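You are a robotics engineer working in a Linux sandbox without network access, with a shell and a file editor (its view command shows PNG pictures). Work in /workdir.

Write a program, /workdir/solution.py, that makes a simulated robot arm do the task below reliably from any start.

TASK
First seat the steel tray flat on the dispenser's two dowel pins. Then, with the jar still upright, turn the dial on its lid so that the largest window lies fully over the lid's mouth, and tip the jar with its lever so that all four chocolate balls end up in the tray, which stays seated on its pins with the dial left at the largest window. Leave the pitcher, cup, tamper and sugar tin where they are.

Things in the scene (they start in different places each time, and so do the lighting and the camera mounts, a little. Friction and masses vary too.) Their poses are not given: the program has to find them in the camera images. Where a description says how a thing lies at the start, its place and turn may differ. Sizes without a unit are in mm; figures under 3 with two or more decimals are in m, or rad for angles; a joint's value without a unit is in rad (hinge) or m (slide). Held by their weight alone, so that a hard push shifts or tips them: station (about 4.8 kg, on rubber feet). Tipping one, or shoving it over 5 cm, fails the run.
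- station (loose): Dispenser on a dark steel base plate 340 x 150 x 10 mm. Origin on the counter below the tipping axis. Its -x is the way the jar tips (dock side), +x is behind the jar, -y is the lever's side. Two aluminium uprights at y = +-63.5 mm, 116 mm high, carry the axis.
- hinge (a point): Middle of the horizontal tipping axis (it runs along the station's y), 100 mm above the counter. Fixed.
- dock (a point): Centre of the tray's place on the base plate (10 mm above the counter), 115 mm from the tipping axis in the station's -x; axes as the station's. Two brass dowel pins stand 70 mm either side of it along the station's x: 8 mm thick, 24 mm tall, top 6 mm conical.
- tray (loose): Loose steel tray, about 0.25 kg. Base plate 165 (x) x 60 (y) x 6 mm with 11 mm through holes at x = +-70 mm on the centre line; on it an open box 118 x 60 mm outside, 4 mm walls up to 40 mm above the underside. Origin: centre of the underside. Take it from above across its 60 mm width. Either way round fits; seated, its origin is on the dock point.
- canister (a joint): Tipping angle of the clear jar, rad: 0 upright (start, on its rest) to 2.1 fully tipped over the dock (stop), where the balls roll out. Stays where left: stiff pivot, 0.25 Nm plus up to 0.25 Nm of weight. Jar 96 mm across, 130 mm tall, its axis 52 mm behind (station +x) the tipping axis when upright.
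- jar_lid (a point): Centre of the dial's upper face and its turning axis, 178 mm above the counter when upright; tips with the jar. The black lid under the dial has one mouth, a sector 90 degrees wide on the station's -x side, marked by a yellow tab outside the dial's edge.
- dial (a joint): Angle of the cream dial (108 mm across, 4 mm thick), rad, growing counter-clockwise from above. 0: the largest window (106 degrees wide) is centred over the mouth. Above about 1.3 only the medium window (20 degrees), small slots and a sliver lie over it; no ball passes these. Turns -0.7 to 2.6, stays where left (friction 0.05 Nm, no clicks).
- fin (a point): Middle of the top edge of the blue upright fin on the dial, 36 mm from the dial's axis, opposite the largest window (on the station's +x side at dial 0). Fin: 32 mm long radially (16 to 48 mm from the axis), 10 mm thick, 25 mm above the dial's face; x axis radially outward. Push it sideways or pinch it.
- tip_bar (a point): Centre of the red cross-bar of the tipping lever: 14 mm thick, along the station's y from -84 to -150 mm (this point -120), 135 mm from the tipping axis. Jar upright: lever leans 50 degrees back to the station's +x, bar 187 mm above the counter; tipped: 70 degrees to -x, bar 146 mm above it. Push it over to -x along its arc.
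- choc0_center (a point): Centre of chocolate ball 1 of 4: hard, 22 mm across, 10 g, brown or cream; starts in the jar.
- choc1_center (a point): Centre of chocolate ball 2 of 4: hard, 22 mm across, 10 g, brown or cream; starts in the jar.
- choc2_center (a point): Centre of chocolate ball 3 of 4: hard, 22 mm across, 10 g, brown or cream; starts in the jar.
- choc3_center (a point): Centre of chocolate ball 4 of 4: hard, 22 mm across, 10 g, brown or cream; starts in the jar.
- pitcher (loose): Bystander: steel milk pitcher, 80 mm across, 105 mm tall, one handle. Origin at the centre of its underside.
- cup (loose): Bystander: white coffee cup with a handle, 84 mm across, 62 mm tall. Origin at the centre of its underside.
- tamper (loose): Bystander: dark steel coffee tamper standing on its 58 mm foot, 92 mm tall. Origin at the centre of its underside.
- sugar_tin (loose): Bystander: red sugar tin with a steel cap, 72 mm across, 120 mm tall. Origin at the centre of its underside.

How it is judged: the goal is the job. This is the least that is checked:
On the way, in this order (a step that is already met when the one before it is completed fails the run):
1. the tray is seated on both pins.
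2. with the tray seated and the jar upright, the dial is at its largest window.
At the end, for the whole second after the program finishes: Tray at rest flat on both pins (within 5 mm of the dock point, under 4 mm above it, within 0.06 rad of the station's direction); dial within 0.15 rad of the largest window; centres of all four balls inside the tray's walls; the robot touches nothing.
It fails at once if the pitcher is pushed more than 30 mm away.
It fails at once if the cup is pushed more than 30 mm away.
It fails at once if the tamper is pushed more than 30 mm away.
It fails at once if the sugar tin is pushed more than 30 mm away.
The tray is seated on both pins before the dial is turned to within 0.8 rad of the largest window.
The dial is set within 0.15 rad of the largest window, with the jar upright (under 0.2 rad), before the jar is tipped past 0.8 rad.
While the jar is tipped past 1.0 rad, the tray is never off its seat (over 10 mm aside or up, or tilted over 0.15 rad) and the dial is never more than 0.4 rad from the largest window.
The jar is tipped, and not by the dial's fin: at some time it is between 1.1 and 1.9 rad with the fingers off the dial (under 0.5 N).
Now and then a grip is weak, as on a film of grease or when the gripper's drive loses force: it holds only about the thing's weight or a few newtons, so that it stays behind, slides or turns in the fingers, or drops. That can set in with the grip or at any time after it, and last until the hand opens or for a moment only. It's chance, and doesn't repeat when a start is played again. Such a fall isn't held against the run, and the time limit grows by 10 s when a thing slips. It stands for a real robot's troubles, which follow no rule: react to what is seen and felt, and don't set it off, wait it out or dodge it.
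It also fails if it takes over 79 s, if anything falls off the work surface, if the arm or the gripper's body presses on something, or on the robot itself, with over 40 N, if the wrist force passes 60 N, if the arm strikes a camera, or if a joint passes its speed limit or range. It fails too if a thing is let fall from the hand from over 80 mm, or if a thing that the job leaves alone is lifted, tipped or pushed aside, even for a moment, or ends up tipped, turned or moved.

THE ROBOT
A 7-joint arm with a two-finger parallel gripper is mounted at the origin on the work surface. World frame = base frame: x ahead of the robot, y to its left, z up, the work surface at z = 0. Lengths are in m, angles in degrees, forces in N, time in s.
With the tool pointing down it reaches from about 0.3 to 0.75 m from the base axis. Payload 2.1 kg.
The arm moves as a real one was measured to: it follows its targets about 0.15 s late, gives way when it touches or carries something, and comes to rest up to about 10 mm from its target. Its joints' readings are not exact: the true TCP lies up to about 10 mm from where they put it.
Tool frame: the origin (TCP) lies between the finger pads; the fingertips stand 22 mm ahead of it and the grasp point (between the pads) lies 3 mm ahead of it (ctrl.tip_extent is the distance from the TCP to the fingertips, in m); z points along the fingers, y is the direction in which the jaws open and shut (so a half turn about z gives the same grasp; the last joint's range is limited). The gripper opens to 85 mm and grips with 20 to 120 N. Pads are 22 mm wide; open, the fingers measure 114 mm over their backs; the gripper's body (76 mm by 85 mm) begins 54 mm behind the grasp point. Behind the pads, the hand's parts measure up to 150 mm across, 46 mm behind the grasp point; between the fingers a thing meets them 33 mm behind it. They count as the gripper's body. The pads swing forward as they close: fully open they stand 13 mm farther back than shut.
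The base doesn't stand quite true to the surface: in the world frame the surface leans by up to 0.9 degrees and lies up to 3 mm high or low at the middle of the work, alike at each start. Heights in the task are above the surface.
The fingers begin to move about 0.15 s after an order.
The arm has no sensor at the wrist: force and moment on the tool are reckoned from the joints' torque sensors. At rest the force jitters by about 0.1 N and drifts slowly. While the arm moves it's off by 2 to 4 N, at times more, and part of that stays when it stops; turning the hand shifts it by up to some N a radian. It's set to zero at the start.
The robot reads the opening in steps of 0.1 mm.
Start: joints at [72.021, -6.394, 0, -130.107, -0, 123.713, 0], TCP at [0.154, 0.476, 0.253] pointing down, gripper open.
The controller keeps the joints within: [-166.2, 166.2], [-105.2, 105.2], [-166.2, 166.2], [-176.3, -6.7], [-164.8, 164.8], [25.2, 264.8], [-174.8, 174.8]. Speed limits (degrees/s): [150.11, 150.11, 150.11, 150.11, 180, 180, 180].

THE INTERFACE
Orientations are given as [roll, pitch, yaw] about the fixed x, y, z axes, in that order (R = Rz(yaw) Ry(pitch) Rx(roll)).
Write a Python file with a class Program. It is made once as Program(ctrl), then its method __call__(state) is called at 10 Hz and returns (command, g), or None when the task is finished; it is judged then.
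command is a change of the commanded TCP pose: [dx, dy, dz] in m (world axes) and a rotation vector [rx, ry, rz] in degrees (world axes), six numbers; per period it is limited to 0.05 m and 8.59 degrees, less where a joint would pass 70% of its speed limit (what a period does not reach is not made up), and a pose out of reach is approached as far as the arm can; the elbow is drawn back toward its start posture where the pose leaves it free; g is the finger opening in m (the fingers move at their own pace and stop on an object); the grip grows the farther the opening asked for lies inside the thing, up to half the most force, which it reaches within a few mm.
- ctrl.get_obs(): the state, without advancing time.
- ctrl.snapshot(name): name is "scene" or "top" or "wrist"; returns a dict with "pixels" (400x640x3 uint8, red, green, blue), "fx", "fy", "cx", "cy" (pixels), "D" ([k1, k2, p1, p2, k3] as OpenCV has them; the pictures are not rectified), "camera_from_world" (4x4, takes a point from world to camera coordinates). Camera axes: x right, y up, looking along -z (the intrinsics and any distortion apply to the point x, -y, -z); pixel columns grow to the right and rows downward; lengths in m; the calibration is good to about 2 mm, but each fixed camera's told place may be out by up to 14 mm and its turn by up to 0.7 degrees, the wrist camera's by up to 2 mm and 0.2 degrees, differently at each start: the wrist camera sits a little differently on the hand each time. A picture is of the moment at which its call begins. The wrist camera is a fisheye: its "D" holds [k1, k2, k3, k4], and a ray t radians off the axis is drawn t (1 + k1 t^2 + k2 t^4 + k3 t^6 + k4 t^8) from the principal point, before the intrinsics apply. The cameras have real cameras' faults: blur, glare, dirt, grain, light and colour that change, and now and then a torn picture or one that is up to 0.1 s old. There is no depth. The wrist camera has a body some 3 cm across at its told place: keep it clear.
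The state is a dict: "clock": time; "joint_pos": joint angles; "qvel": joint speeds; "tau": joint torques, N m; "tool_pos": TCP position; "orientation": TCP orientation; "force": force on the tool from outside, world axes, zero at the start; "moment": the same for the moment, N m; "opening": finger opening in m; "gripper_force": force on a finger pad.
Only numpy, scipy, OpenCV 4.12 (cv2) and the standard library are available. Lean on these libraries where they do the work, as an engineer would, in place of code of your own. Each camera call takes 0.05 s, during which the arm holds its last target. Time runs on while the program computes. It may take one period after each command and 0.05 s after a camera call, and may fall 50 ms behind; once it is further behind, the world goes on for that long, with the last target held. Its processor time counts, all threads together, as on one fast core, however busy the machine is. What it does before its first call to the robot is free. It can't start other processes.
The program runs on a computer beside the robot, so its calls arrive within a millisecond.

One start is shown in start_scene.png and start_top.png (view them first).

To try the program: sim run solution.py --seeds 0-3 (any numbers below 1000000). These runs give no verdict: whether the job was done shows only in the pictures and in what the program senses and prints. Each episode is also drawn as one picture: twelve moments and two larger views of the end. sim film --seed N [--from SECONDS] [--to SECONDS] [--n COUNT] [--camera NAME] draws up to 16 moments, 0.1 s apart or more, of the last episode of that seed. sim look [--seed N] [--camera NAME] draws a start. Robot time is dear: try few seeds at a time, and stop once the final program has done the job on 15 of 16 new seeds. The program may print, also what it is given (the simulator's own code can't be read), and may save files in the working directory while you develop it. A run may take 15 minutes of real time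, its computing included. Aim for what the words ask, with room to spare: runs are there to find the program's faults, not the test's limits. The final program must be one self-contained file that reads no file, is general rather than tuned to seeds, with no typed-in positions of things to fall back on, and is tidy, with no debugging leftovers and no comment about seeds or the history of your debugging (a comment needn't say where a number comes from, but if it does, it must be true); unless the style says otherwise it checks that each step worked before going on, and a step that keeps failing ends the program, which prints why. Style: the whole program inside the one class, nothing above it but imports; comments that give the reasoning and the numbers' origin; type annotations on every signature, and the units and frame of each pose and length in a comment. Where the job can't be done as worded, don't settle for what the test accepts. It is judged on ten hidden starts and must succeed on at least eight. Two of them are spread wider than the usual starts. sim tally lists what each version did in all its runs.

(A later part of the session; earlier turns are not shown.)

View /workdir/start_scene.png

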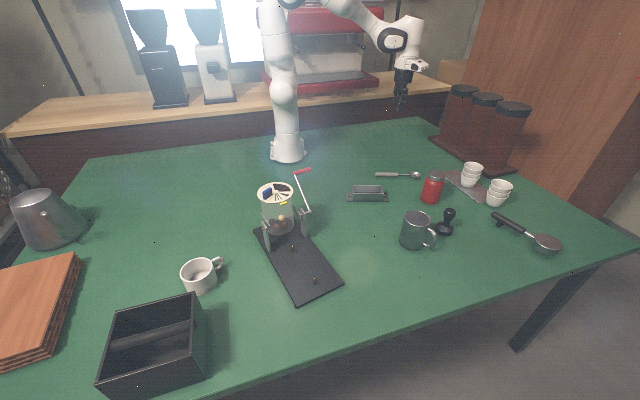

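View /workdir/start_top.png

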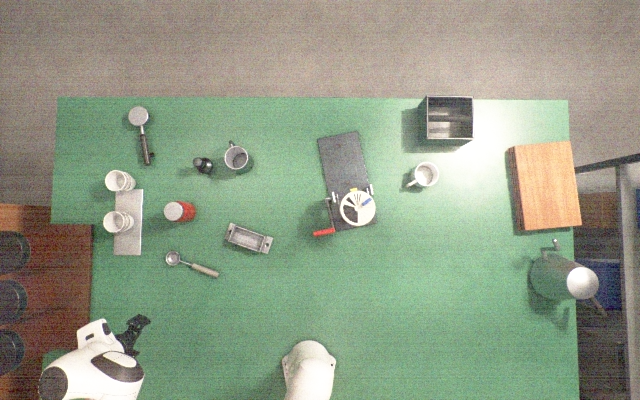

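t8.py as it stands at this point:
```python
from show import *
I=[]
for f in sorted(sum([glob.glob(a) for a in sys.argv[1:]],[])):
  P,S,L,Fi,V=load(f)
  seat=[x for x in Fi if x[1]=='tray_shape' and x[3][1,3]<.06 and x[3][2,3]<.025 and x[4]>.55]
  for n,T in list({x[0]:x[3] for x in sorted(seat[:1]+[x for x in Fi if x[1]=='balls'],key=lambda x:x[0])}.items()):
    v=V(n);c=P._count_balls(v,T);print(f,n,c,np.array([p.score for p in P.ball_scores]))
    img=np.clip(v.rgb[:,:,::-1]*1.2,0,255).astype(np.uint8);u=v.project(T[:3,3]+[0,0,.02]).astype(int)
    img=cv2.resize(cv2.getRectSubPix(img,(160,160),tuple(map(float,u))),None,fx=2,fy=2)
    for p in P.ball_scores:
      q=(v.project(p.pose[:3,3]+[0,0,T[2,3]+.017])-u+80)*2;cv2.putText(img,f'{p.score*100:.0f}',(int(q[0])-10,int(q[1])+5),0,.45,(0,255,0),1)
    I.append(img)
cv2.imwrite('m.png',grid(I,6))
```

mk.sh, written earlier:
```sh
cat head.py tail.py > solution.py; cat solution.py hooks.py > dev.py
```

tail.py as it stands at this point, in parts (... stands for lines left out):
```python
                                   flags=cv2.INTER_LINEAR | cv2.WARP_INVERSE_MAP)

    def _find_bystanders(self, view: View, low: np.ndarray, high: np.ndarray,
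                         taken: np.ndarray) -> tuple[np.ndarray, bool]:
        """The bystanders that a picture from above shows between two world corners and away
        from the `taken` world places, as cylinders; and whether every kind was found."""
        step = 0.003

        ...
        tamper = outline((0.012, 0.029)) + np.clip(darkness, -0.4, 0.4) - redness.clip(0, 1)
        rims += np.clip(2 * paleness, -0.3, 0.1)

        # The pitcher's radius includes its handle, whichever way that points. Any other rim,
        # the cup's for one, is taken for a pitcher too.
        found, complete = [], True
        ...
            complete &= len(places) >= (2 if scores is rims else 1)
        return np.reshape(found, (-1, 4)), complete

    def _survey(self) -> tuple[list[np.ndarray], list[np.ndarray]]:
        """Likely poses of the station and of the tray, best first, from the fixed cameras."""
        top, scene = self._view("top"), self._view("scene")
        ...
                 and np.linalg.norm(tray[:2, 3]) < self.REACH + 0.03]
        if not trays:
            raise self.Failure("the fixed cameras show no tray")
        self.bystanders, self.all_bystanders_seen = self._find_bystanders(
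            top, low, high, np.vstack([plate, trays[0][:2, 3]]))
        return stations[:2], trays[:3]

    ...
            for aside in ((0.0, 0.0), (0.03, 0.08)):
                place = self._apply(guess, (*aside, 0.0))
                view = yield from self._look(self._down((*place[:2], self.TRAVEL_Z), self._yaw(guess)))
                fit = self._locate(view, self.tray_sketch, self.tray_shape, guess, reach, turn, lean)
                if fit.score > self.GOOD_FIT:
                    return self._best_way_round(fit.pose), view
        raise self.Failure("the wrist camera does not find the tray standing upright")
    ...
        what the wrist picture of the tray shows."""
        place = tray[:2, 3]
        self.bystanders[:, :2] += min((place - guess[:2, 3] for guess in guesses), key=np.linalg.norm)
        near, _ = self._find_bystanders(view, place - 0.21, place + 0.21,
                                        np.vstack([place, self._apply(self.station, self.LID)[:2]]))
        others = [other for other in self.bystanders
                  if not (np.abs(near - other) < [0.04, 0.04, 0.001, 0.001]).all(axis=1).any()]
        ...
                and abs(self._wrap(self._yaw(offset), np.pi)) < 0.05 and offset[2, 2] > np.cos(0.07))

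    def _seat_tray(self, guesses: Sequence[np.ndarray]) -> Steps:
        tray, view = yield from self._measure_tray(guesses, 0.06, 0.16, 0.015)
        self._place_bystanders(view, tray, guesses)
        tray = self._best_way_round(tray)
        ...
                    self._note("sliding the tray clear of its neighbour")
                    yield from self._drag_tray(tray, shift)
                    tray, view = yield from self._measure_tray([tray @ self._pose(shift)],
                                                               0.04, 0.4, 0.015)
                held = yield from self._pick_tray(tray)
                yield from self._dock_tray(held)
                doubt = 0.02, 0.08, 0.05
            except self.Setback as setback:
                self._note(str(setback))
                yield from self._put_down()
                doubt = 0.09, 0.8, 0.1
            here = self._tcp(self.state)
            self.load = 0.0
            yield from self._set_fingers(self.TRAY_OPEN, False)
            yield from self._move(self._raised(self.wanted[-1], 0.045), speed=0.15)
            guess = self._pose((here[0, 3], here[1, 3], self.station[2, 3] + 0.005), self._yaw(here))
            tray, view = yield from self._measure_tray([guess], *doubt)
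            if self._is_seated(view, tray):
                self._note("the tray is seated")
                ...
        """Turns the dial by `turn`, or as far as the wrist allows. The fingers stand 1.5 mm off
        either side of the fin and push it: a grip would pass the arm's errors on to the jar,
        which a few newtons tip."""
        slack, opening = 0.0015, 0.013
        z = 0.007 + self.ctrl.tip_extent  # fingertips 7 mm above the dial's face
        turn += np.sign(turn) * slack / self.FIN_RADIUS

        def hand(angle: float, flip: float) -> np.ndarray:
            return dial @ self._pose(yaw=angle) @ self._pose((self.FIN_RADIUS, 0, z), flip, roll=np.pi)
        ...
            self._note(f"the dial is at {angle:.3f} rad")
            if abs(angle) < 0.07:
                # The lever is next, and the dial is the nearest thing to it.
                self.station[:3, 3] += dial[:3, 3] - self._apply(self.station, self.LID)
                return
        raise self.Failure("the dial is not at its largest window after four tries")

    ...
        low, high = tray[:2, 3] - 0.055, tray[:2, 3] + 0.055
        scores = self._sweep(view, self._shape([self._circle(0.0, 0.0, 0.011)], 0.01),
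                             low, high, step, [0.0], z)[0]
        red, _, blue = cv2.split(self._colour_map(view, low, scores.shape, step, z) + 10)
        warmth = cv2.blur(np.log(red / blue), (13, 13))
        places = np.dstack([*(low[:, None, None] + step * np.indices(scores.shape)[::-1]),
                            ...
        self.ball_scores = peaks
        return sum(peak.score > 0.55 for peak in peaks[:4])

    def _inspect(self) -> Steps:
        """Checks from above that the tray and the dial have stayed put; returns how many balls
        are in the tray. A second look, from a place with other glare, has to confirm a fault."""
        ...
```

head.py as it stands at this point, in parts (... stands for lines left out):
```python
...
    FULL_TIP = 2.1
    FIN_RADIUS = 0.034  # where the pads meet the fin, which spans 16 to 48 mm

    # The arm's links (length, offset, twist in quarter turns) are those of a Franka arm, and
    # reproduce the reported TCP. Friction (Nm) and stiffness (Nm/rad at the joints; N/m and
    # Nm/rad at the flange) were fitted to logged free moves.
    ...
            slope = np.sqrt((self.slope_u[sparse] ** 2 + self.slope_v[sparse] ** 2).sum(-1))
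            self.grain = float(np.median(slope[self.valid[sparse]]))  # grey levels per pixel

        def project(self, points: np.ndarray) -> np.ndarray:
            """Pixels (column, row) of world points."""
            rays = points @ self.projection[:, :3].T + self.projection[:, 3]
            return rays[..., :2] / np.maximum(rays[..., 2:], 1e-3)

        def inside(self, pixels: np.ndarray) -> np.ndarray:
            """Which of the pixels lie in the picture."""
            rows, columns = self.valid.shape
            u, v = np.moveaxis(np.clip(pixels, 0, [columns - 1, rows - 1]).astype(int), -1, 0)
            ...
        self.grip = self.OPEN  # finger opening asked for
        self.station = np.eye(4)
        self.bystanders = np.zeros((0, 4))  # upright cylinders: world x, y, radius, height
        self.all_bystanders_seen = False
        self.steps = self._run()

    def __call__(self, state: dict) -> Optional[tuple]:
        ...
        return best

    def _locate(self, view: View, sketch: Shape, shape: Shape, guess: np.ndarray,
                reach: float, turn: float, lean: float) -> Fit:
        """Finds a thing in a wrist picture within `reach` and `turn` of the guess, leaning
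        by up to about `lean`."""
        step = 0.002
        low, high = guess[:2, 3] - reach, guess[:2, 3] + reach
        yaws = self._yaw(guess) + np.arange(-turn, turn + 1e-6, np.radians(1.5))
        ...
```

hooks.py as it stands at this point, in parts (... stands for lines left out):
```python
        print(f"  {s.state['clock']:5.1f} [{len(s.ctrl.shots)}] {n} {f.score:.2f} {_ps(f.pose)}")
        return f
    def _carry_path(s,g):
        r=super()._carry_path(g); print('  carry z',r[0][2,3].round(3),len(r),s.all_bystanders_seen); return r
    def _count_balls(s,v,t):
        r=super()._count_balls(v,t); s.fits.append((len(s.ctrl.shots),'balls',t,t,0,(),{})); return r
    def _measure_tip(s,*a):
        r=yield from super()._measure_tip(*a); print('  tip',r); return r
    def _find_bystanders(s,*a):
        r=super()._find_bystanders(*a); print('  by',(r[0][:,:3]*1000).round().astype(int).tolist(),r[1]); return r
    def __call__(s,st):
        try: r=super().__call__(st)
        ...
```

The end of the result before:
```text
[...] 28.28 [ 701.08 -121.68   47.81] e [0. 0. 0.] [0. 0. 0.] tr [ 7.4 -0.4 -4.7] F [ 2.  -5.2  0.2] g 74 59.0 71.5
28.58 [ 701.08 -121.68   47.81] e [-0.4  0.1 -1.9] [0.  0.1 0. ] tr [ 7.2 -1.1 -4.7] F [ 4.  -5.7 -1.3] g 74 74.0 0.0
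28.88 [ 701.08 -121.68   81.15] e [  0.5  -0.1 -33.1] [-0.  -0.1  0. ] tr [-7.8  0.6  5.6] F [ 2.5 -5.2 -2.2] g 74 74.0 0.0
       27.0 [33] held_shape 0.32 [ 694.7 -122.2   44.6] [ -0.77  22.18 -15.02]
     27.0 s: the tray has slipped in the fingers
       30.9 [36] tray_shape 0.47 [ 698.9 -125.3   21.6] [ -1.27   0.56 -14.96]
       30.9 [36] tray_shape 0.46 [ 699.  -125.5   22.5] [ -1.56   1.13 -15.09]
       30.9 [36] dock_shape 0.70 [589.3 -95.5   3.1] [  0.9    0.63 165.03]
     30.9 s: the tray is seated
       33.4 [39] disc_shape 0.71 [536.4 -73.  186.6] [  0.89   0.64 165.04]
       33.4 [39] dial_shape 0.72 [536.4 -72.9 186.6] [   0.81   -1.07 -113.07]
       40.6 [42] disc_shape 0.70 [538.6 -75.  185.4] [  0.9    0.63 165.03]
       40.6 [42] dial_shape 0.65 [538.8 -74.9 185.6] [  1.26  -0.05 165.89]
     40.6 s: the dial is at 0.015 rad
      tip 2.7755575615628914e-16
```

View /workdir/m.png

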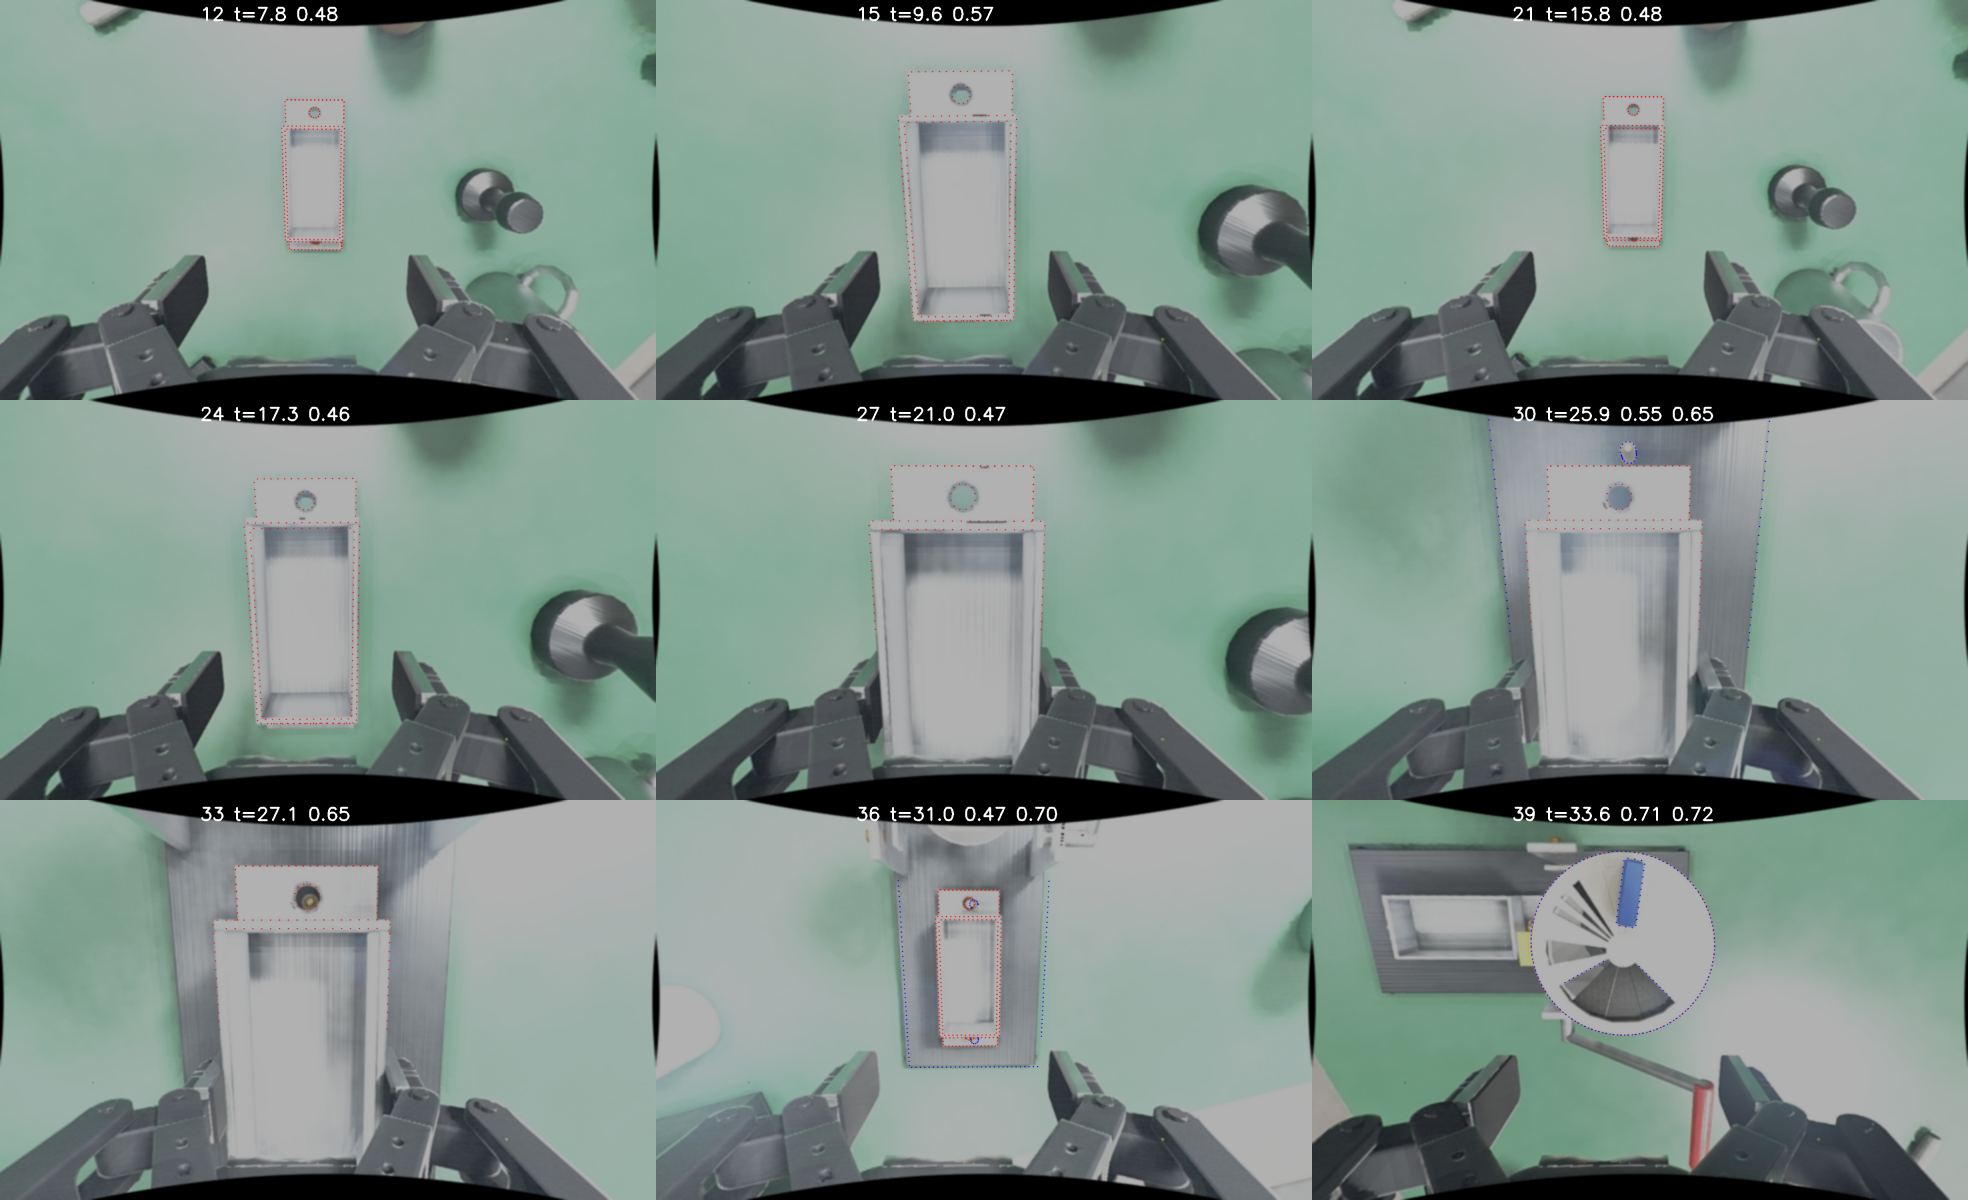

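```bash
cd /workdir; python3 - <<'E'
s=open('tail.py').read()
def cut(a,b,new):
    global s
    i=s.index(a);j=s.index(b,i) if b else len(s);s=s[:i]+new+s[j:]
def rep(a,b):
    global s
    assert a in s,a
    s=s.replace(a,b)
cut("        red, _, blue = cv2.split","    def _inspect",'''        red, green, blue = cv2.split(np.log(self._colour_map(view, low, scores.shape, step, z) + 10))
        warmth = cv2.blur(red - 0.7 * green - 0.3 * blue, (11, 11))
        places = np.dstack([*(low[:, None, None] + step * np.indices(scores.shape)[::-1]),
                            np.full(scores.shape, z)])
        # A ball's centre stays 11 mm from the walls; 3 mm are allowed for error.
        free = (abs(self._apply(np.linalg.inv(tray), places)[..., :2]) < [0.047, 0.018]).all(axis=2)
        scores += np.clip(5 * (warmth - np.percentile(warmth[free], 20)), 0.0, 0.3)
        self.ball_scores = []
        count = 0
        for _ in range(6):
            best = np.unravel_index(np.where(free, scores, -1.0).argmax(), scores.shape)
            self.ball_scores.append(self.Fit(self._pose((*places[best][:2], 0)), scores[best] * free[best]))
            count += scores[best] * free[best] > 0.58
            free &= np.linalg.norm(places - places[best], axis=2) > 0.018
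        return min(4, count)

''')
rep('''turn: float,
                      lean: float) -> Steps:
        """Looks for the tray within `reach`, `turn` and `lean` of each guess in turn; returns
        its pose and the picture."""''','''turn: float,
                      may_lean: bool) -> Steps:
        """Looks for the tray within `reach` and `turn` of each guess in turn; returns its pose
        and the picture."""''')
rep('''guess, reach, turn, lean)
''','''guess, reach, turn, 0.015)
                if may_lean:
                    # Glare can pass for a lean, so a leaning pose has to fit clearly better.
                    leaning = self._locate(view, self.tray_sketch, self.tray_shape, fit.pose,
                                           0.02, 0.08, 0.12)
                    fit = leaning if leaning.score > fit.score + 0.06 else fit
''')
rep("0.06, 0.16, 0.015)","0.06, 0.16, False)");rep("0.04, 0.4, 0.015)","0.04, 0.4, False)")
rep('''                doubt = 0.02, 0.08, 0.05
''','''                reach, turn = 0.02, 0.08
''');rep("doubt = 0.09, 0.8, 0.1","reach, turn = 0.09, 0.8");rep("[guess], *doubt)","[guess], reach, turn, True)")
rep('''                self.station[:3, 3] += dial[:3, 3] - self._apply(self.station, self.LID)
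''','''                shift = dial[:3, 3] - self._apply(self.station, self.LID)
                self.station = self._pose(shift) @ self.station
''')
rep('''        slack, opening = 0.0015, 0.013
''','''        opening = 0.013
''')
rep('''        turn += np.sign(turn) * slack / self.FIN_RADIUS
''','''        turn += np.sign(turn) * 0.002 / self.FIN_RADIUS  # the slack, and 0.5 mm that the arm gives
''')
rep(''' -> tuple[np.ndarray, bool]:
        """The bystanders that a picture from above shows between two world corners and away
        from the `taken` world places, as cylinders; and whether every kind was found."""''',''' -> np.ndarray:
        """The bystanders that a picture from above shows between two world corners and away
        from the `taken` world places, as cylinders."""''')
cut("        # The pitcher's radius includes","    def _survey",'''        # Any rim, the cup's for one, is taken for the pitcher's.
        found = []
        for scores, most, least, size in ((tin, 1, 0.45, self.TIN), (rims, 8, 0.52, self.PITCHER),
                                          (tamper, 2, 0.7, self.TAMPER)):
            places = [peak.pose[:2, 3] for peak in self._peaks(scores[None], low, step, [0.0], 0.05, 16)
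                      if peak.score > least
                      and np.linalg.norm(taken - peak.pose[:2, 3], axis=1).min() > 0.07][:most]
            found += [[*place, *size] for place in places]
            taken = np.vstack([taken, *places])
        return np.reshape(found, (-1, 4))

    def _all_bystanders_seen(self) -> bool:
        """Whether the tin, the tamper and two rims (pitcher and cup) have been found."""
        return all(np.isclose(self.bystanders[:, 2:], size).all(axis=1).sum() >= count
                   for size, count in ((self.TIN, 1), (self.TAMPER, 1), (self.PITCHER, 2)))

''')
rep('''self.bystanders, self.all_bystanders_seen = self._find_bystanders(
            top, low''','''self.bystanders = self._find_bystanders(top, low''')
rep("near, _ = self._find_bystanders(view, place - 0.21, place + 0.21,\n   ","near = self._find_bystanders(view, place - 0.21, place + 0.21,\n")
rep("self.all_bystanders_seen","self._all_bystanders_seen()")
open('tail.py','w').write(s)
s=open('head.py').read()
rep("        self.all_bystanders_seen = False\n","")
rep('''    # The arm's links''','''    # Radius and height of a cylinder around each bystander. The pitcher's takes in its handle,
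    # whichever way that points.
    TIN, PITCHER, TAMPER = (0.038, 0.120), (0.075, 0.105), (0.030, 0.092)

    # The arm's links''')
open('head.py','w').write(s)
s=open('hooks.py').read()
rep("s.all_bystanders_seen","s._all_bystanders_seen()");rep("(r[0][:,:3]*1000).round().astype(int).tolist(),r[1])","(r[:,:3]*1000).round().astype(int).tolist())")
open('hooks.py','w').write(s)
E
sh mk.sh; python3 t8.py 'data/r16[169]*' 'data/r170*'
for k in a b c; do cat dev.py > drop_$k.py; cat >> drop_$k.py <<E

_Dev=Program
class Program(_Dev):
    dropped=False
    def __call__(s,st):
        if not s.dropped and s.load>0:
            d=np.linalg.inv(s._dock())@np.r_[st['tool_pos'],1]
            if {'a':abs(d[1])<.2,'b':abs(d[1])<.085,'c':abs(d[1])<.006}['$k']: s.dropped=True; s.grip=0.067; print('  DROP',st['clock'],d)
        return super().__call__(st)
    def _set_dial(s):
        raise s.Failure('test over'); yield
E
done
(sim run drop_a.py --seeds 4 > oa.txt; sim run drop_b.py --seeds 6 > ob.txt; sim run drop_c.py --seeds 8 > oc.txt); cat oa.txt ob.txt oc.txt | grep -v " by "
```

```text
data/r1617900_9624.pkl 27 0 [0.39 0.31 0.29 0.29 0.27 0.24]
data/r1663206_13453.pkl 27 0 [0.42 0.38 0.34 0.26 0.25 0.22]
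data/r1663206_13453.pkl 39 4 [1.02 0.98 0.73 0.7  0.39 0.29]
data/r1663220_13455.pkl 27 0 [0.54 0.42 0.4  0.4  0.34 0.34]
data/r1663243_13452.pkl 30 1 [0.68 0.46 0.44 0.41 0.27 0.27]
data/r1663243_13452.pkl 42 4 [0.93 0.92 0.81 0.73 0.33 0.29]
data/r1663253_13451.pkl 27 0 [0.51 0.46 0.4  0.39 0.35 0.35]
data/r1663253_13451.pkl 39 4 [1.13 1.   0.87 0.69 0.38 0.32]
data/r1696966_25463.pkl 27 0 [0.34 0.28 0.22 0.21 0.19 0.17]
data/r1696966_25463.pkl 39 4 [0.89 0.85 0.66 0.59 0.36 0.34]
data/r1696966_25463.pkl 42 3 [0.88 0.81 0.7  0.57 0.46 0.42]
data/r1696966_25463.pkl 48 3 [0.91 0.88 0.68 0.58 0.37 0.27]
data/r1696966_25463.pkl 51 3 [0.89 0.82 0.69 0.54 0.46 0.43]
data/r1696968_25459.pkl 48 4 [1.1  1.02 0.88 0.86 0.39 0.28]
data/r1696972_25460.pkl 30 0 [0.36 0.31 0.31 0.29 0.23 0.2 ]
data/r1696972_25460.pkl 42 4 [0.95 0.91 0.71 0.61 0.37 0.26]
data/r1696991_25462.pkl 27 0 [0.3  0.29 0.28 0.26 0.19 0.18]
data/r1696991_25462.pkl 39 4 [1.17 0.9  0.7  0.67 0.29 0.28]
data/r1703121_1918.pkl 27 0 [0.33 0.3  0.28 0.24 0.23 0.2 ]
data/r1703121_1918.pkl 39 4 [0.9  0.84 0.68 0.68 0.34 0.29]
data/r1703121_1918.pkl 42 4 [0.9  0.85 0.71 0.68 0.35 0.29]
data/r1703570_2504.pkl 27 0 [0.38 0.37 0.33 0.2  0.19 0.19]
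data/r1703570_2504.pkl 39 4 [1.09 1.09 0.93 0.74 0.37 0.37]
data/r1705023_4778.pkl 36 0 [0.41 0.33 0.32 0.22 0.2  0.19]
data/r1705023_4778.pkl 48 4 [1.12 0.95 0.83 0.68 0.37 0.33]
data/r1705287_5163.pkl 27 0 [0.51 0.45 0.42 0.31 0.3  0.24]
data/r1705287_5163.pkl 39 4 [1.17 1.05 0.92 0.83 0.38 0.37]
seed 4: ran (33.58 s, 1.48 s of it while the program computed)
  peaks (forces smoothed over 0.04 s; joint_speed as a share of its limit): {'wrist_N': 13.02, 'joint_speed': 0.52}
  printed:
    data/r1724628_16909.pkl
        4.4 [9] station_shape 0.57 [529.9 -97.4   5.8] [  1.42   0.57 167.12]
        4.4 [9] station_shape 0.53 [530.3 -96.4   5.5] [  0.93   0.66 166.69]
        7.6 [12] tray_shape 0.68 [622.2 201.6   5. ] [  0.    -0.87 -38.98]
        7.6 [12] tray_shape 0.42 [601.1 218.8   6.2] [  0.14  -0.29 -38.77]
        9.3 [15] tray_shape 0.67 [619.2 205.7   4.1] [ -0.06  -0.97 -38.71]
       12.9 [18] held_shape 0.69 [618.  207.9  36.9] [ -0.22  -1.55 -38.72]
       12.9 [18] held_shape 0.68 [618.  207.9  36.5] [ -0.19  -1.43 -38.74]
       12.9 [18] held_shape 0.55 [616.  206.7  28.2] [  0.1    0.46 -38.86]
       12.9 [18] held_shape 0.69 [618.1 207.9  37.1] [ -0.22  -1.69 -38.7 ]
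       12.9 [18] held_shape 0.62 [617.8 208.   33.1] [ -0.08   2.5  -38.79]
       12.9 [18] held_shape 0.38 [623.6 205.1  37.8] [ -0.07 -10.64 -38.87]
       12.9 [18] held_shape 0.50 [617.3 208.7  28.5] [ -0.27   6.45 -38.71]
       12.9 [18] held_shape 0.40 [625.5 196.3  33.6] [ -0.02 -24.69 -38.7 ]
       12.9 [18] held_shape 0.35 [615.  207.6  34.2] [ -0.21  14.48 -38.65]
      carry z 0.083 26 True
      DROP 14.7833 [-0.01374828  0.19671052  0.07306134  1.        ]
     15.0 s: the tray is not between the fingers
       18.3 [21] tray_shape 0.71 [687.7  16.2   6.3] [ -0.11  -0.78 -27.71]
       18.3 [21] tray_shape 0.45 [664.2  29.    9. ] [ -0.1    0.04 -28.15]
       18.3 [21] tray_shape 0.72 [687.8  16.1   6.1] [ -0.13  -1.17 -27.7 ]
       18.3 [21] tray_shape 0.45 [672.3  24.4  13.5] [ -0.36 -10.04 -28.  ]
       19.7 [24] tray_shape 0.61 [685.8  20.7   5.2] [ -0.34  -0.98 -27.41]
       23.2 [27] held_shape 0.68 [684.4  22.9  38.2] [ -0.64  -1.57 -27.21]
       23.2 [27] held_shape 0.67 [684.4  22.9  37.9] [ -0.65  -1.44 -27.23]
       23.2 [27] held_shape 0.48 [683.9  24.1  27.5] [ -0.53   1.17 -27.42]
       23.2 [27] held_shape 0.68 [684.5  22.9  38.5] [ -0.64  -1.81 -27.22]
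       23.2 [27] held_shape 0.65 [684.3  22.8  37.3] [ -0.65  -0.74 -27.37]
       23.2 [27] held_shape 0.35 [690.8  21.1  38. ] [ -0.39 -10.75 -27.46]
       23.2 [27] held_shape 0.55 [683.8  23.   32.5] [ -0.43   4.16 -27.46]
       23.2 [27] held_shape 0.38 [694.2  12.6  33.7] [ -0.35 -24.56 -27.18]
       23.2 [27] held_shape 0.33 [680.5  22.1  32.4] [ -0.35  16.28 -27.43]
      carry z 0.083 15 True
       25.9 [30] held_shape 0.70 [ 664.4 -127.3   57. ] [ -1.48  -0.29 -12.86]
       25.9 [30] dock_shape 0.56 [530.7 -93.9   2.6] [  1.46   0.55 167.43]
       25.9 [30] dock_shape 0.58 [529.9 -93.8   2.5] [  1.51   0.56 167.49]
       27.4 [33] held_shape 0.69 [ 640.7 -116.9   45.5] [ -1.51  -1.01 -12.33]
       27.4 [33] held_shape 0.69 [ 640.6 -116.9   45.2] [ -1.51  -0.89 -12.34]
       27.4 [33] held_shape 0.44 [ 638.7 -118.1   31. ] [ -1.15   0.2  -12.42]
       27.4 [33] held_shape 0.69 [ 640.7 -116.9   45.6] [ -1.5   -1.12 -12.31]
       27.4 [33] held_shape 0.61 [ 640.2 -117.    41.1] [ -1.27   3.49 -12.58]
       27.4 [33] held_shape 0.32 [ 647.3 -117.1   45. ] [ -1.2  -10.09 -12.5 ]
       27.4 [33] held_shape 0.56 [ 639.9 -117.2   39.2] [ -1.13   4.93 -12.72]
       27.4 [33] held_shape 0.36 [ 654.3 -124.9   39.9] [ -1.14 -20.43 -11.99]
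       27.4 [33] held_shape 0.35 [ 637.2 -118.7   39.5] [ -1.15  16.44 -12.79]
       27.4 [33] dock_shape 0.66 [530.1 -92.7   2.7] [  1.51   0.59 167.59]
       32.0 [36] tray_shape 0.68 [ 642.9 -123.7   16.7] [ -0.97  -0.51 -12.84]
       32.0 [36] tray_shape 0.69 [ 642.9 -123.6   16.7] [ -0.9   -0.48 -12.85]
       32.0 [36] tray_shape 0.69 [ 642.8 -124.2   16.7] [ -1.91  -0.68 -12.85]
       32.0 [36] tray_shape 0.71 [ 642.9 -124.    16.7] [ -1.49  -0.67 -12.86]
       32.0 [36] dock_shape 0.68 [530.7 -98.3   4.1] [  1.52   0.65 167.26]
     32.0 s: the tray is seated
     32.0 s: stopping: test over
seed 4 drawn, picture: /workdir/pics/film_17_4.png
1 run
seed 6: ran (50.03 s, 1.97 s of it while the program computed)
  peaks (forces smoothed over 0.04 s; joint_speed as a share of its limit): {'wrist_N': 14.56, 'joint_speed': 0.64}
  printed:
    data/r1730150_19517.pkl
        4.6 [9] station_shape 0.43 [ 603.4 -183.3    9.3] [  1.74   0.11 176.22]
        4.6 [9] station_shape 0.17 [ 645.5 -186.2    5.1] [ -1.45   0.39 176.33]
        7.2 [12] tray_shape 0.68 [456.1 235.2   7.7] [-0.37 -0.55 -0.67]
        7.2 [12] tray_shape 0.68 [456.2 235.2   7.5] [-0.32 -0.63 -0.6 ]
        9.2 [15] tray_shape 0.63 [452.6 239.2   7. ] [-0.41 -0.71 -0.32]
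       13.1 [18] held_shape 0.62 [450.5 241.3  36.5] [-0.44 -0.26 -0.35]
       13.1 [18] held_shape 0.62 [450.5 241.3  36.1] [-0.43 -0.15 -0.35]
       13.1 [18] held_shape 0.51 [449.8 239.5  29.4] [-0.43  1.43 -0.32]
       13.1 [18] held_shape 0.63 [450.6 241.1  37.7] [-0.3  -0.62 -0.41]
       13.1 [18] held_shape 0.60 [450.1 241.2  32.7] [-0.41  4.04 -0.4 ]
       13.1 [18] held_shape 0.33 [456.  242.4  37.4] [-0.27 -8.06 -0.46]
       13.1 [18] held_shape 0.60 [450.  241.2  32.5] [-0.41  4.19 -0.41]
       13.1 [18] held_shape 0.27 [460.4 235.9  36.6] [ -0.47 -15.61   0.01]
       13.1 [18] held_shape 0.33 [447.3 238.4  36.8] [-0.42 18.01 -0.34]
      carry z 0.087 37 True
      DROP 16.6833 [0.03833026 0.06886536 0.06873947 1.        ]
     16.9 s: the tray is not between the fingers
       20.0 [21] tray_shape 0.40 [ 763.8 -150.6    3.5] [ -0.09  -0.2  -10.39]
       20.0 [21] tray_shape 0.23 [ 761.8 -149.5   16.6] [-0.01 -0.6  -4.79]
       20.0 [21] tray_shape 0.46 [ 763.5 -155.5   -8.8] [ -5.3   -0.31 -10.28]
       20.0 [21] tray_shape 0.36 [ 763.5 -155.4   -8.3] [ -5.19   0.27 -10.28]
       21.8 [24] tray_shape 0.23 [ 759.1 -149.4   -4. ] [ -5.38  -0.24 -10.11]
     23.2 s: the hand met something in its way
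       25.8 [27] tray_shape 0.40 [ 763.7 -149.3   13.2] [-0.31 -0.75 -8.98]
       25.8 [27] tray_shape 0.36 [ 763.8 -151.6   -3.7] [-0.71 -0.29 -8.45]
       25.8 [27] tray_shape 0.46 [ 764.3 -149.8   -0.6] [ 1.8  -0.8  -9.08]
       25.8 [27] tray_shape 0.37 [ 764.1 -151.2   -1.3] [-0.4  -1.63 -8.48]
       27.8 [30] tray_shape 0.32 [ 759.6 -145.1   12.8] [ 1.72 -1.02 -8.68]
       31.6 [33] held_shape 0.28 [ 762.2 -147.4   42.8] [ 1.64  1.34 -7.81]
       31.6 [33] held_shape 0.22 [ 761.9 -146.4   35.9] [ 1.66 -0.44 -8.19]
       31.6 [33] held_shape 0.20 [ 760.9 -144.7   25.4] [ 1.66 -0.73 -8.25]
       31.6 [33] held_shape 0.23 [ 761.2 -146.2   40.8] [ 1.68 -6.87 -8.39]
       31.6 [33] held_shape 0.28 [ 761.5 -147.4   39.8] [ 1.67  4.65 -7.84]
       31.6 [33] held_shape 0.23 [ 761.7 -146.6   43.6] [ 1.71 -8.26 -8.49]
       31.6 [33] held_shape 0.17 [ 754.2 -147.3   40.1] [ 1.77  9.14 -8.05]
       31.6 [33] held_shape 0.18 [ 767.3 -146.5   43.8] [  1.99 -17.77  -9.28]
       31.6 [33] held_shape 0.17 [ 752.7 -146.8   34.9] [ 1.78 14.07 -7.85]
     31.6 s: the tray has slipped in the fingers
       35.1 [36] tray_shape 0.54 [ 761.2 -147.6   20.4] [ 0.41 -0.28 -4.35]
       35.1 [36] tray_shape 0.54 [ 761.1 -147.6   20. ] [ 0.39 -0.35 -4.36]
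       35.1 [36] tray_shape 0.56 [ 761.2 -148.9   19.3] [-1.49 -0.7  -4.8 ]
       35.1 [36] tray_shape 0.55 [ 761.1 -148.9   19.4] [-1.49 -0.66 -4.8 ]
       36.8 [39] tray_shape 0.50 [ 760.6 -143.6   19.8] [-0.18 -0.39 -4.26]
       40.1 [42] held_shape 0.53 [ 760.1 -141.8   51.7] [-0.75 -0.7  -4.19]
       40.1 [42] held_shape 0.52 [ 760.  -141.8   51. ] [-0.73 -0.48 -4.21]
       40.1 [42] held_shape 0.45 [ 757.7 -147.2   33.2] [ 0.01  0.65 -4.45]
       40.1 [42] held_shape 0.53 [ 760.2 -141.7   52.1] [-0.73 -0.91 -4.16]
       40.1 [42] held_shape 0.51 [ 759.5 -142.2   46.3] [-0.32  4.   -4.47]
       40.1 [42] held_shape 0.26 [ 766.9 -140.6   51.1] [ -0.31 -10.14  -4.28]
       40.1 [42] held_shape 0.49 [ 759.3 -142.3   45.4] [-0.28  4.61 -4.57]
       40.1 [42] held_shape 0.23 [ 775.3 -147.3   43. ] [ -0.17 -20.04  -4.18]
       40.1 [42] held_shape 0.30 [ 756.5 -143.2   40.8] [-0.24 15.5  -4.43]
      carry z 0.087 8 True
       41.9 [45] held_shape 0.61 [ 741.5 -192.3   60.2] [-1.9  -0.26 -3.7 ]
       41.9 [45] held_shape 0.60 [ 741.4 -192.2   59.1] [-1.99  0.06 -3.66]
       41.9 [45] held_shape 0.50 [ 738.8 -198.    41.1] [-1.17  1.42 -3.99]
       41.9 [45] held_shape 0.56 [ 741.6 -192.4   64.1] [-1.63 -3.25 -3.71]
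       41.9 [45] held_shape 0.57 [ 740.8 -192.8   54.2] [-1.52  4.55 -4.02]
       41.9 [45] held_shape 0.32 [ 748.1 -191.2   59.6] [-1.51 -9.64 -3.59]
       41.9 [45] held_shape 0.53 [ 740.5 -192.9   52.6] [-1.49  6.07 -4.12]
       41.9 [45] held_shape 0.33 [ 754.9 -198.1   54.6] [ -1.46 -23.12  -3.18]
       41.9 [45] held_shape 0.30 [ 737.9 -195.    55.8] [-1.47 17.88 -4.21]
       41.9 [45] dock_shape 0.42 [ 604.6 -178.1    6.4] [  1.76   0.07 176.38]
       41.9 [45] dock_shape 0.45 [ 605.8 -178.1    6.3] [  1.8    0.07 176.38]
       43.7 [48] held_shape 0.62 [ 717.9 -183.6   48.6] [-1.66 -0.15 -3.69]
       43.7 [48] held_shape 0.61 [ 717.8 -183.5   47. ] [-1.87  0.27 -3.6 ]
       43.7 [48] held_shape 0.51 [ 715.1 -189.3   29. ] [-1.04  1.54 -3.94]
       43.7 [48] held_shape 0.62 [ 717.9 -183.5   48. ] [-1.81 -0.16 -3.57]
       43.7 [48] held_shape 0.57 [ 717.2 -184.    42.5] [-1.47  4.63 -3.93]
       43.7 [48] held_shape 0.32 [ 724.5 -182.4   47. ] [-1.41 -9.38 -3.53]
       43.7 [48] held_shape 0.58 [ 717.  -184.1   41.6] [-1.36  5.   -4.01]
       43.7 [48] held_shape 0.33 [ 731.5 -188.7   38.3] [ -1.34 -22.43  -3.16]
       43.7 [48] held_shape 0.32 [ 714.6 -186.1   43.3] [-1.32 17.08 -4.14]
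       43.7 [48] dock_shape 0.56 [ 605.8 -177.3    6.5] [  1.8    0.08 176.48]
       48.4 [51] tray_shape 0.56 [ 720.6 -190.3   21.1] [-0.93  0.04 -3.95]
       48.4 [51] tray_shape 0.59 [ 720.5 -190.3   21. ] [-0.92  0.05 -3.95]
       48.4 [51] tray_shape 0.60 [ 720.5 -190.7   21.2] [-1.65  0.08 -4.05]
       48.4 [51] tray_shape 0.60 [ 720.4 -191.2   21.3] [-2.46  0.12 -4.07]
       48.4 [51] dock_shape 0.49 [ 607.  -183.     7.2] [  1.85   0.19 176.26]
     48.4 s: the tray is seated
     48.4 s: stopping: test over
seed 6 drawn, picture: /workdir/pics/film_18_6.png
1 run
seed 8: ran (34.31 s, 1.11 s of it while the program computed)
  peaks (forces smoothed over 0.04 s; joint_speed as a share of its limit): {'wrist_N': 8.05, 'joint_speed': 0.62}
  printed:
    data/r1740296_22889.pkl
        4.5 [9] station_shape 0.52 [ 593.6 -124.1    8.7] [   1.47    0.03 -170.95]
        4.5 [9] station_shape 0.21 [ 641.4 -116.2    0.6] [  -1.61   -0.2  -170.22]
        7.1 [12] tray_shape 0.74 [477.6 269.3   6. ] [-0.4  -0.41 12.72]
        7.1 [12] tray_shape 0.43 [451.7 263.8   5.8] [ 0.2  -0.07 13.03]
        8.9 [15] tray_shape 0.71 [473.9 272.7   5.6] [-0.48 -0.35 12.98]
       12.6 [18] held_shape 0.69 [472.1 272.4  36.4] [-0.6  -0.29 13.01]
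       12.6 [18] held_shape 0.68 [472.  272.4  36. ] [-0.61 -0.17 13.02]
       12.6 [18] held_shape 0.57 [471.3 273.   29.7] [-0.57  1.22 12.97]
       12.6 [18] held_shape 0.69 [472.1 272.4  36.7] [-0.59 -0.41 13.  ]
       12.6 [18] held_shape 0.68 [472.  272.4  36. ] [-0.61 -0.11 13.03]
       12.6 [18] held_shape 0.35 [478.1 275.   37. ] [-0.31 -9.69 12.83]
       12.6 [18] held_shape 0.63 [471.6 272.3  32.2] [-0.55  4.19 12.95]
       12.6 [18] held_shape 0.29 [480.6 276.   39.4] [ -0.27 -14.72  12.82]
       12.6 [18] held_shape 0.34 [470.1 269.5  35.6] [-0.55 16.58 12.95]
      carry z 0.086 32 True
      DROP 16.3167 [0.02945436 0.00407211 0.06690884 1.        ]
     16.5 s: the tray is not between the fingers
       19.9 [21] tray_shape 0.51 [ 735.3 -108.8   21.5] [-0.38 -0.14  9.29]
       19.9 [21] tray_shape 0.43 [ 755.5 -105.    18.6] [ 0.47 -0.27  8.29]
       19.9 [21] tray_shape 0.67 [ 735.3 -110.1   33.8] [ -1.46 -10.87   8.64]
       19.9 [21] tray_shape 0.48 [ 755.3 -103.6   24.9] [  2.21 -10.61   8.83]
       21.5 [24] tray_shape 0.74 [ 734.6 -104.4   33.6] [ -1.49 -10.5    9.05]
       24.8 [27] held_shape 0.78 [ 733.5 -103.7   65.4] [ -1.33 -10.67   8.68]
      carry z 0.086 6 True
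       26.3 [30] held_shape 0.75 [ 731.6 -100.9   58. ] [-1.42  0.08  9.08]
       26.3 [30] dock_shape 0.54 [ 594.8 -120.2    5.4] [   1.47   -0.02 -170.57]
       26.3 [30] dock_shape 0.56 [ 594.9 -120.3    5.4] [   1.5    -0.02 -170.5 ]
       28.0 [33] held_shape 0.72 [706.3 -99.4  47.2] [-1.6  -0.17  9.56]
       28.0 [33] dock_shape 0.62 [ 594.8 -119.5    5.4] [   1.5    -0.   -170.44]
       32.7 [36] tray_shape 0.70 [ 708.6 -106.3   18.6] [-0.75  0.21  9.04]
       32.7 [36] tray_shape 0.70 [ 708.6 -106.2   18.6] [-0.72  0.18  9.1 ]
       32.7 [36] tray_shape 0.68 [ 708.7 -106.9   18.7] [-1.83  0.29  9.04]
       32.7 [36] tray_shape 0.52 [ 703.4 -107.7   17.9] [-1.75  7.43  8.71]
       32.7 [36] dock_shape 0.54 [ 601.3 -123.6    3.7] [   1.51   -0.05 -171.02]
     32.7 s: the tray is seated
     32.7 s: stopping: test over
seed 8 drawn, picture: /workdir/pics/film_19_8.png
1 run
```

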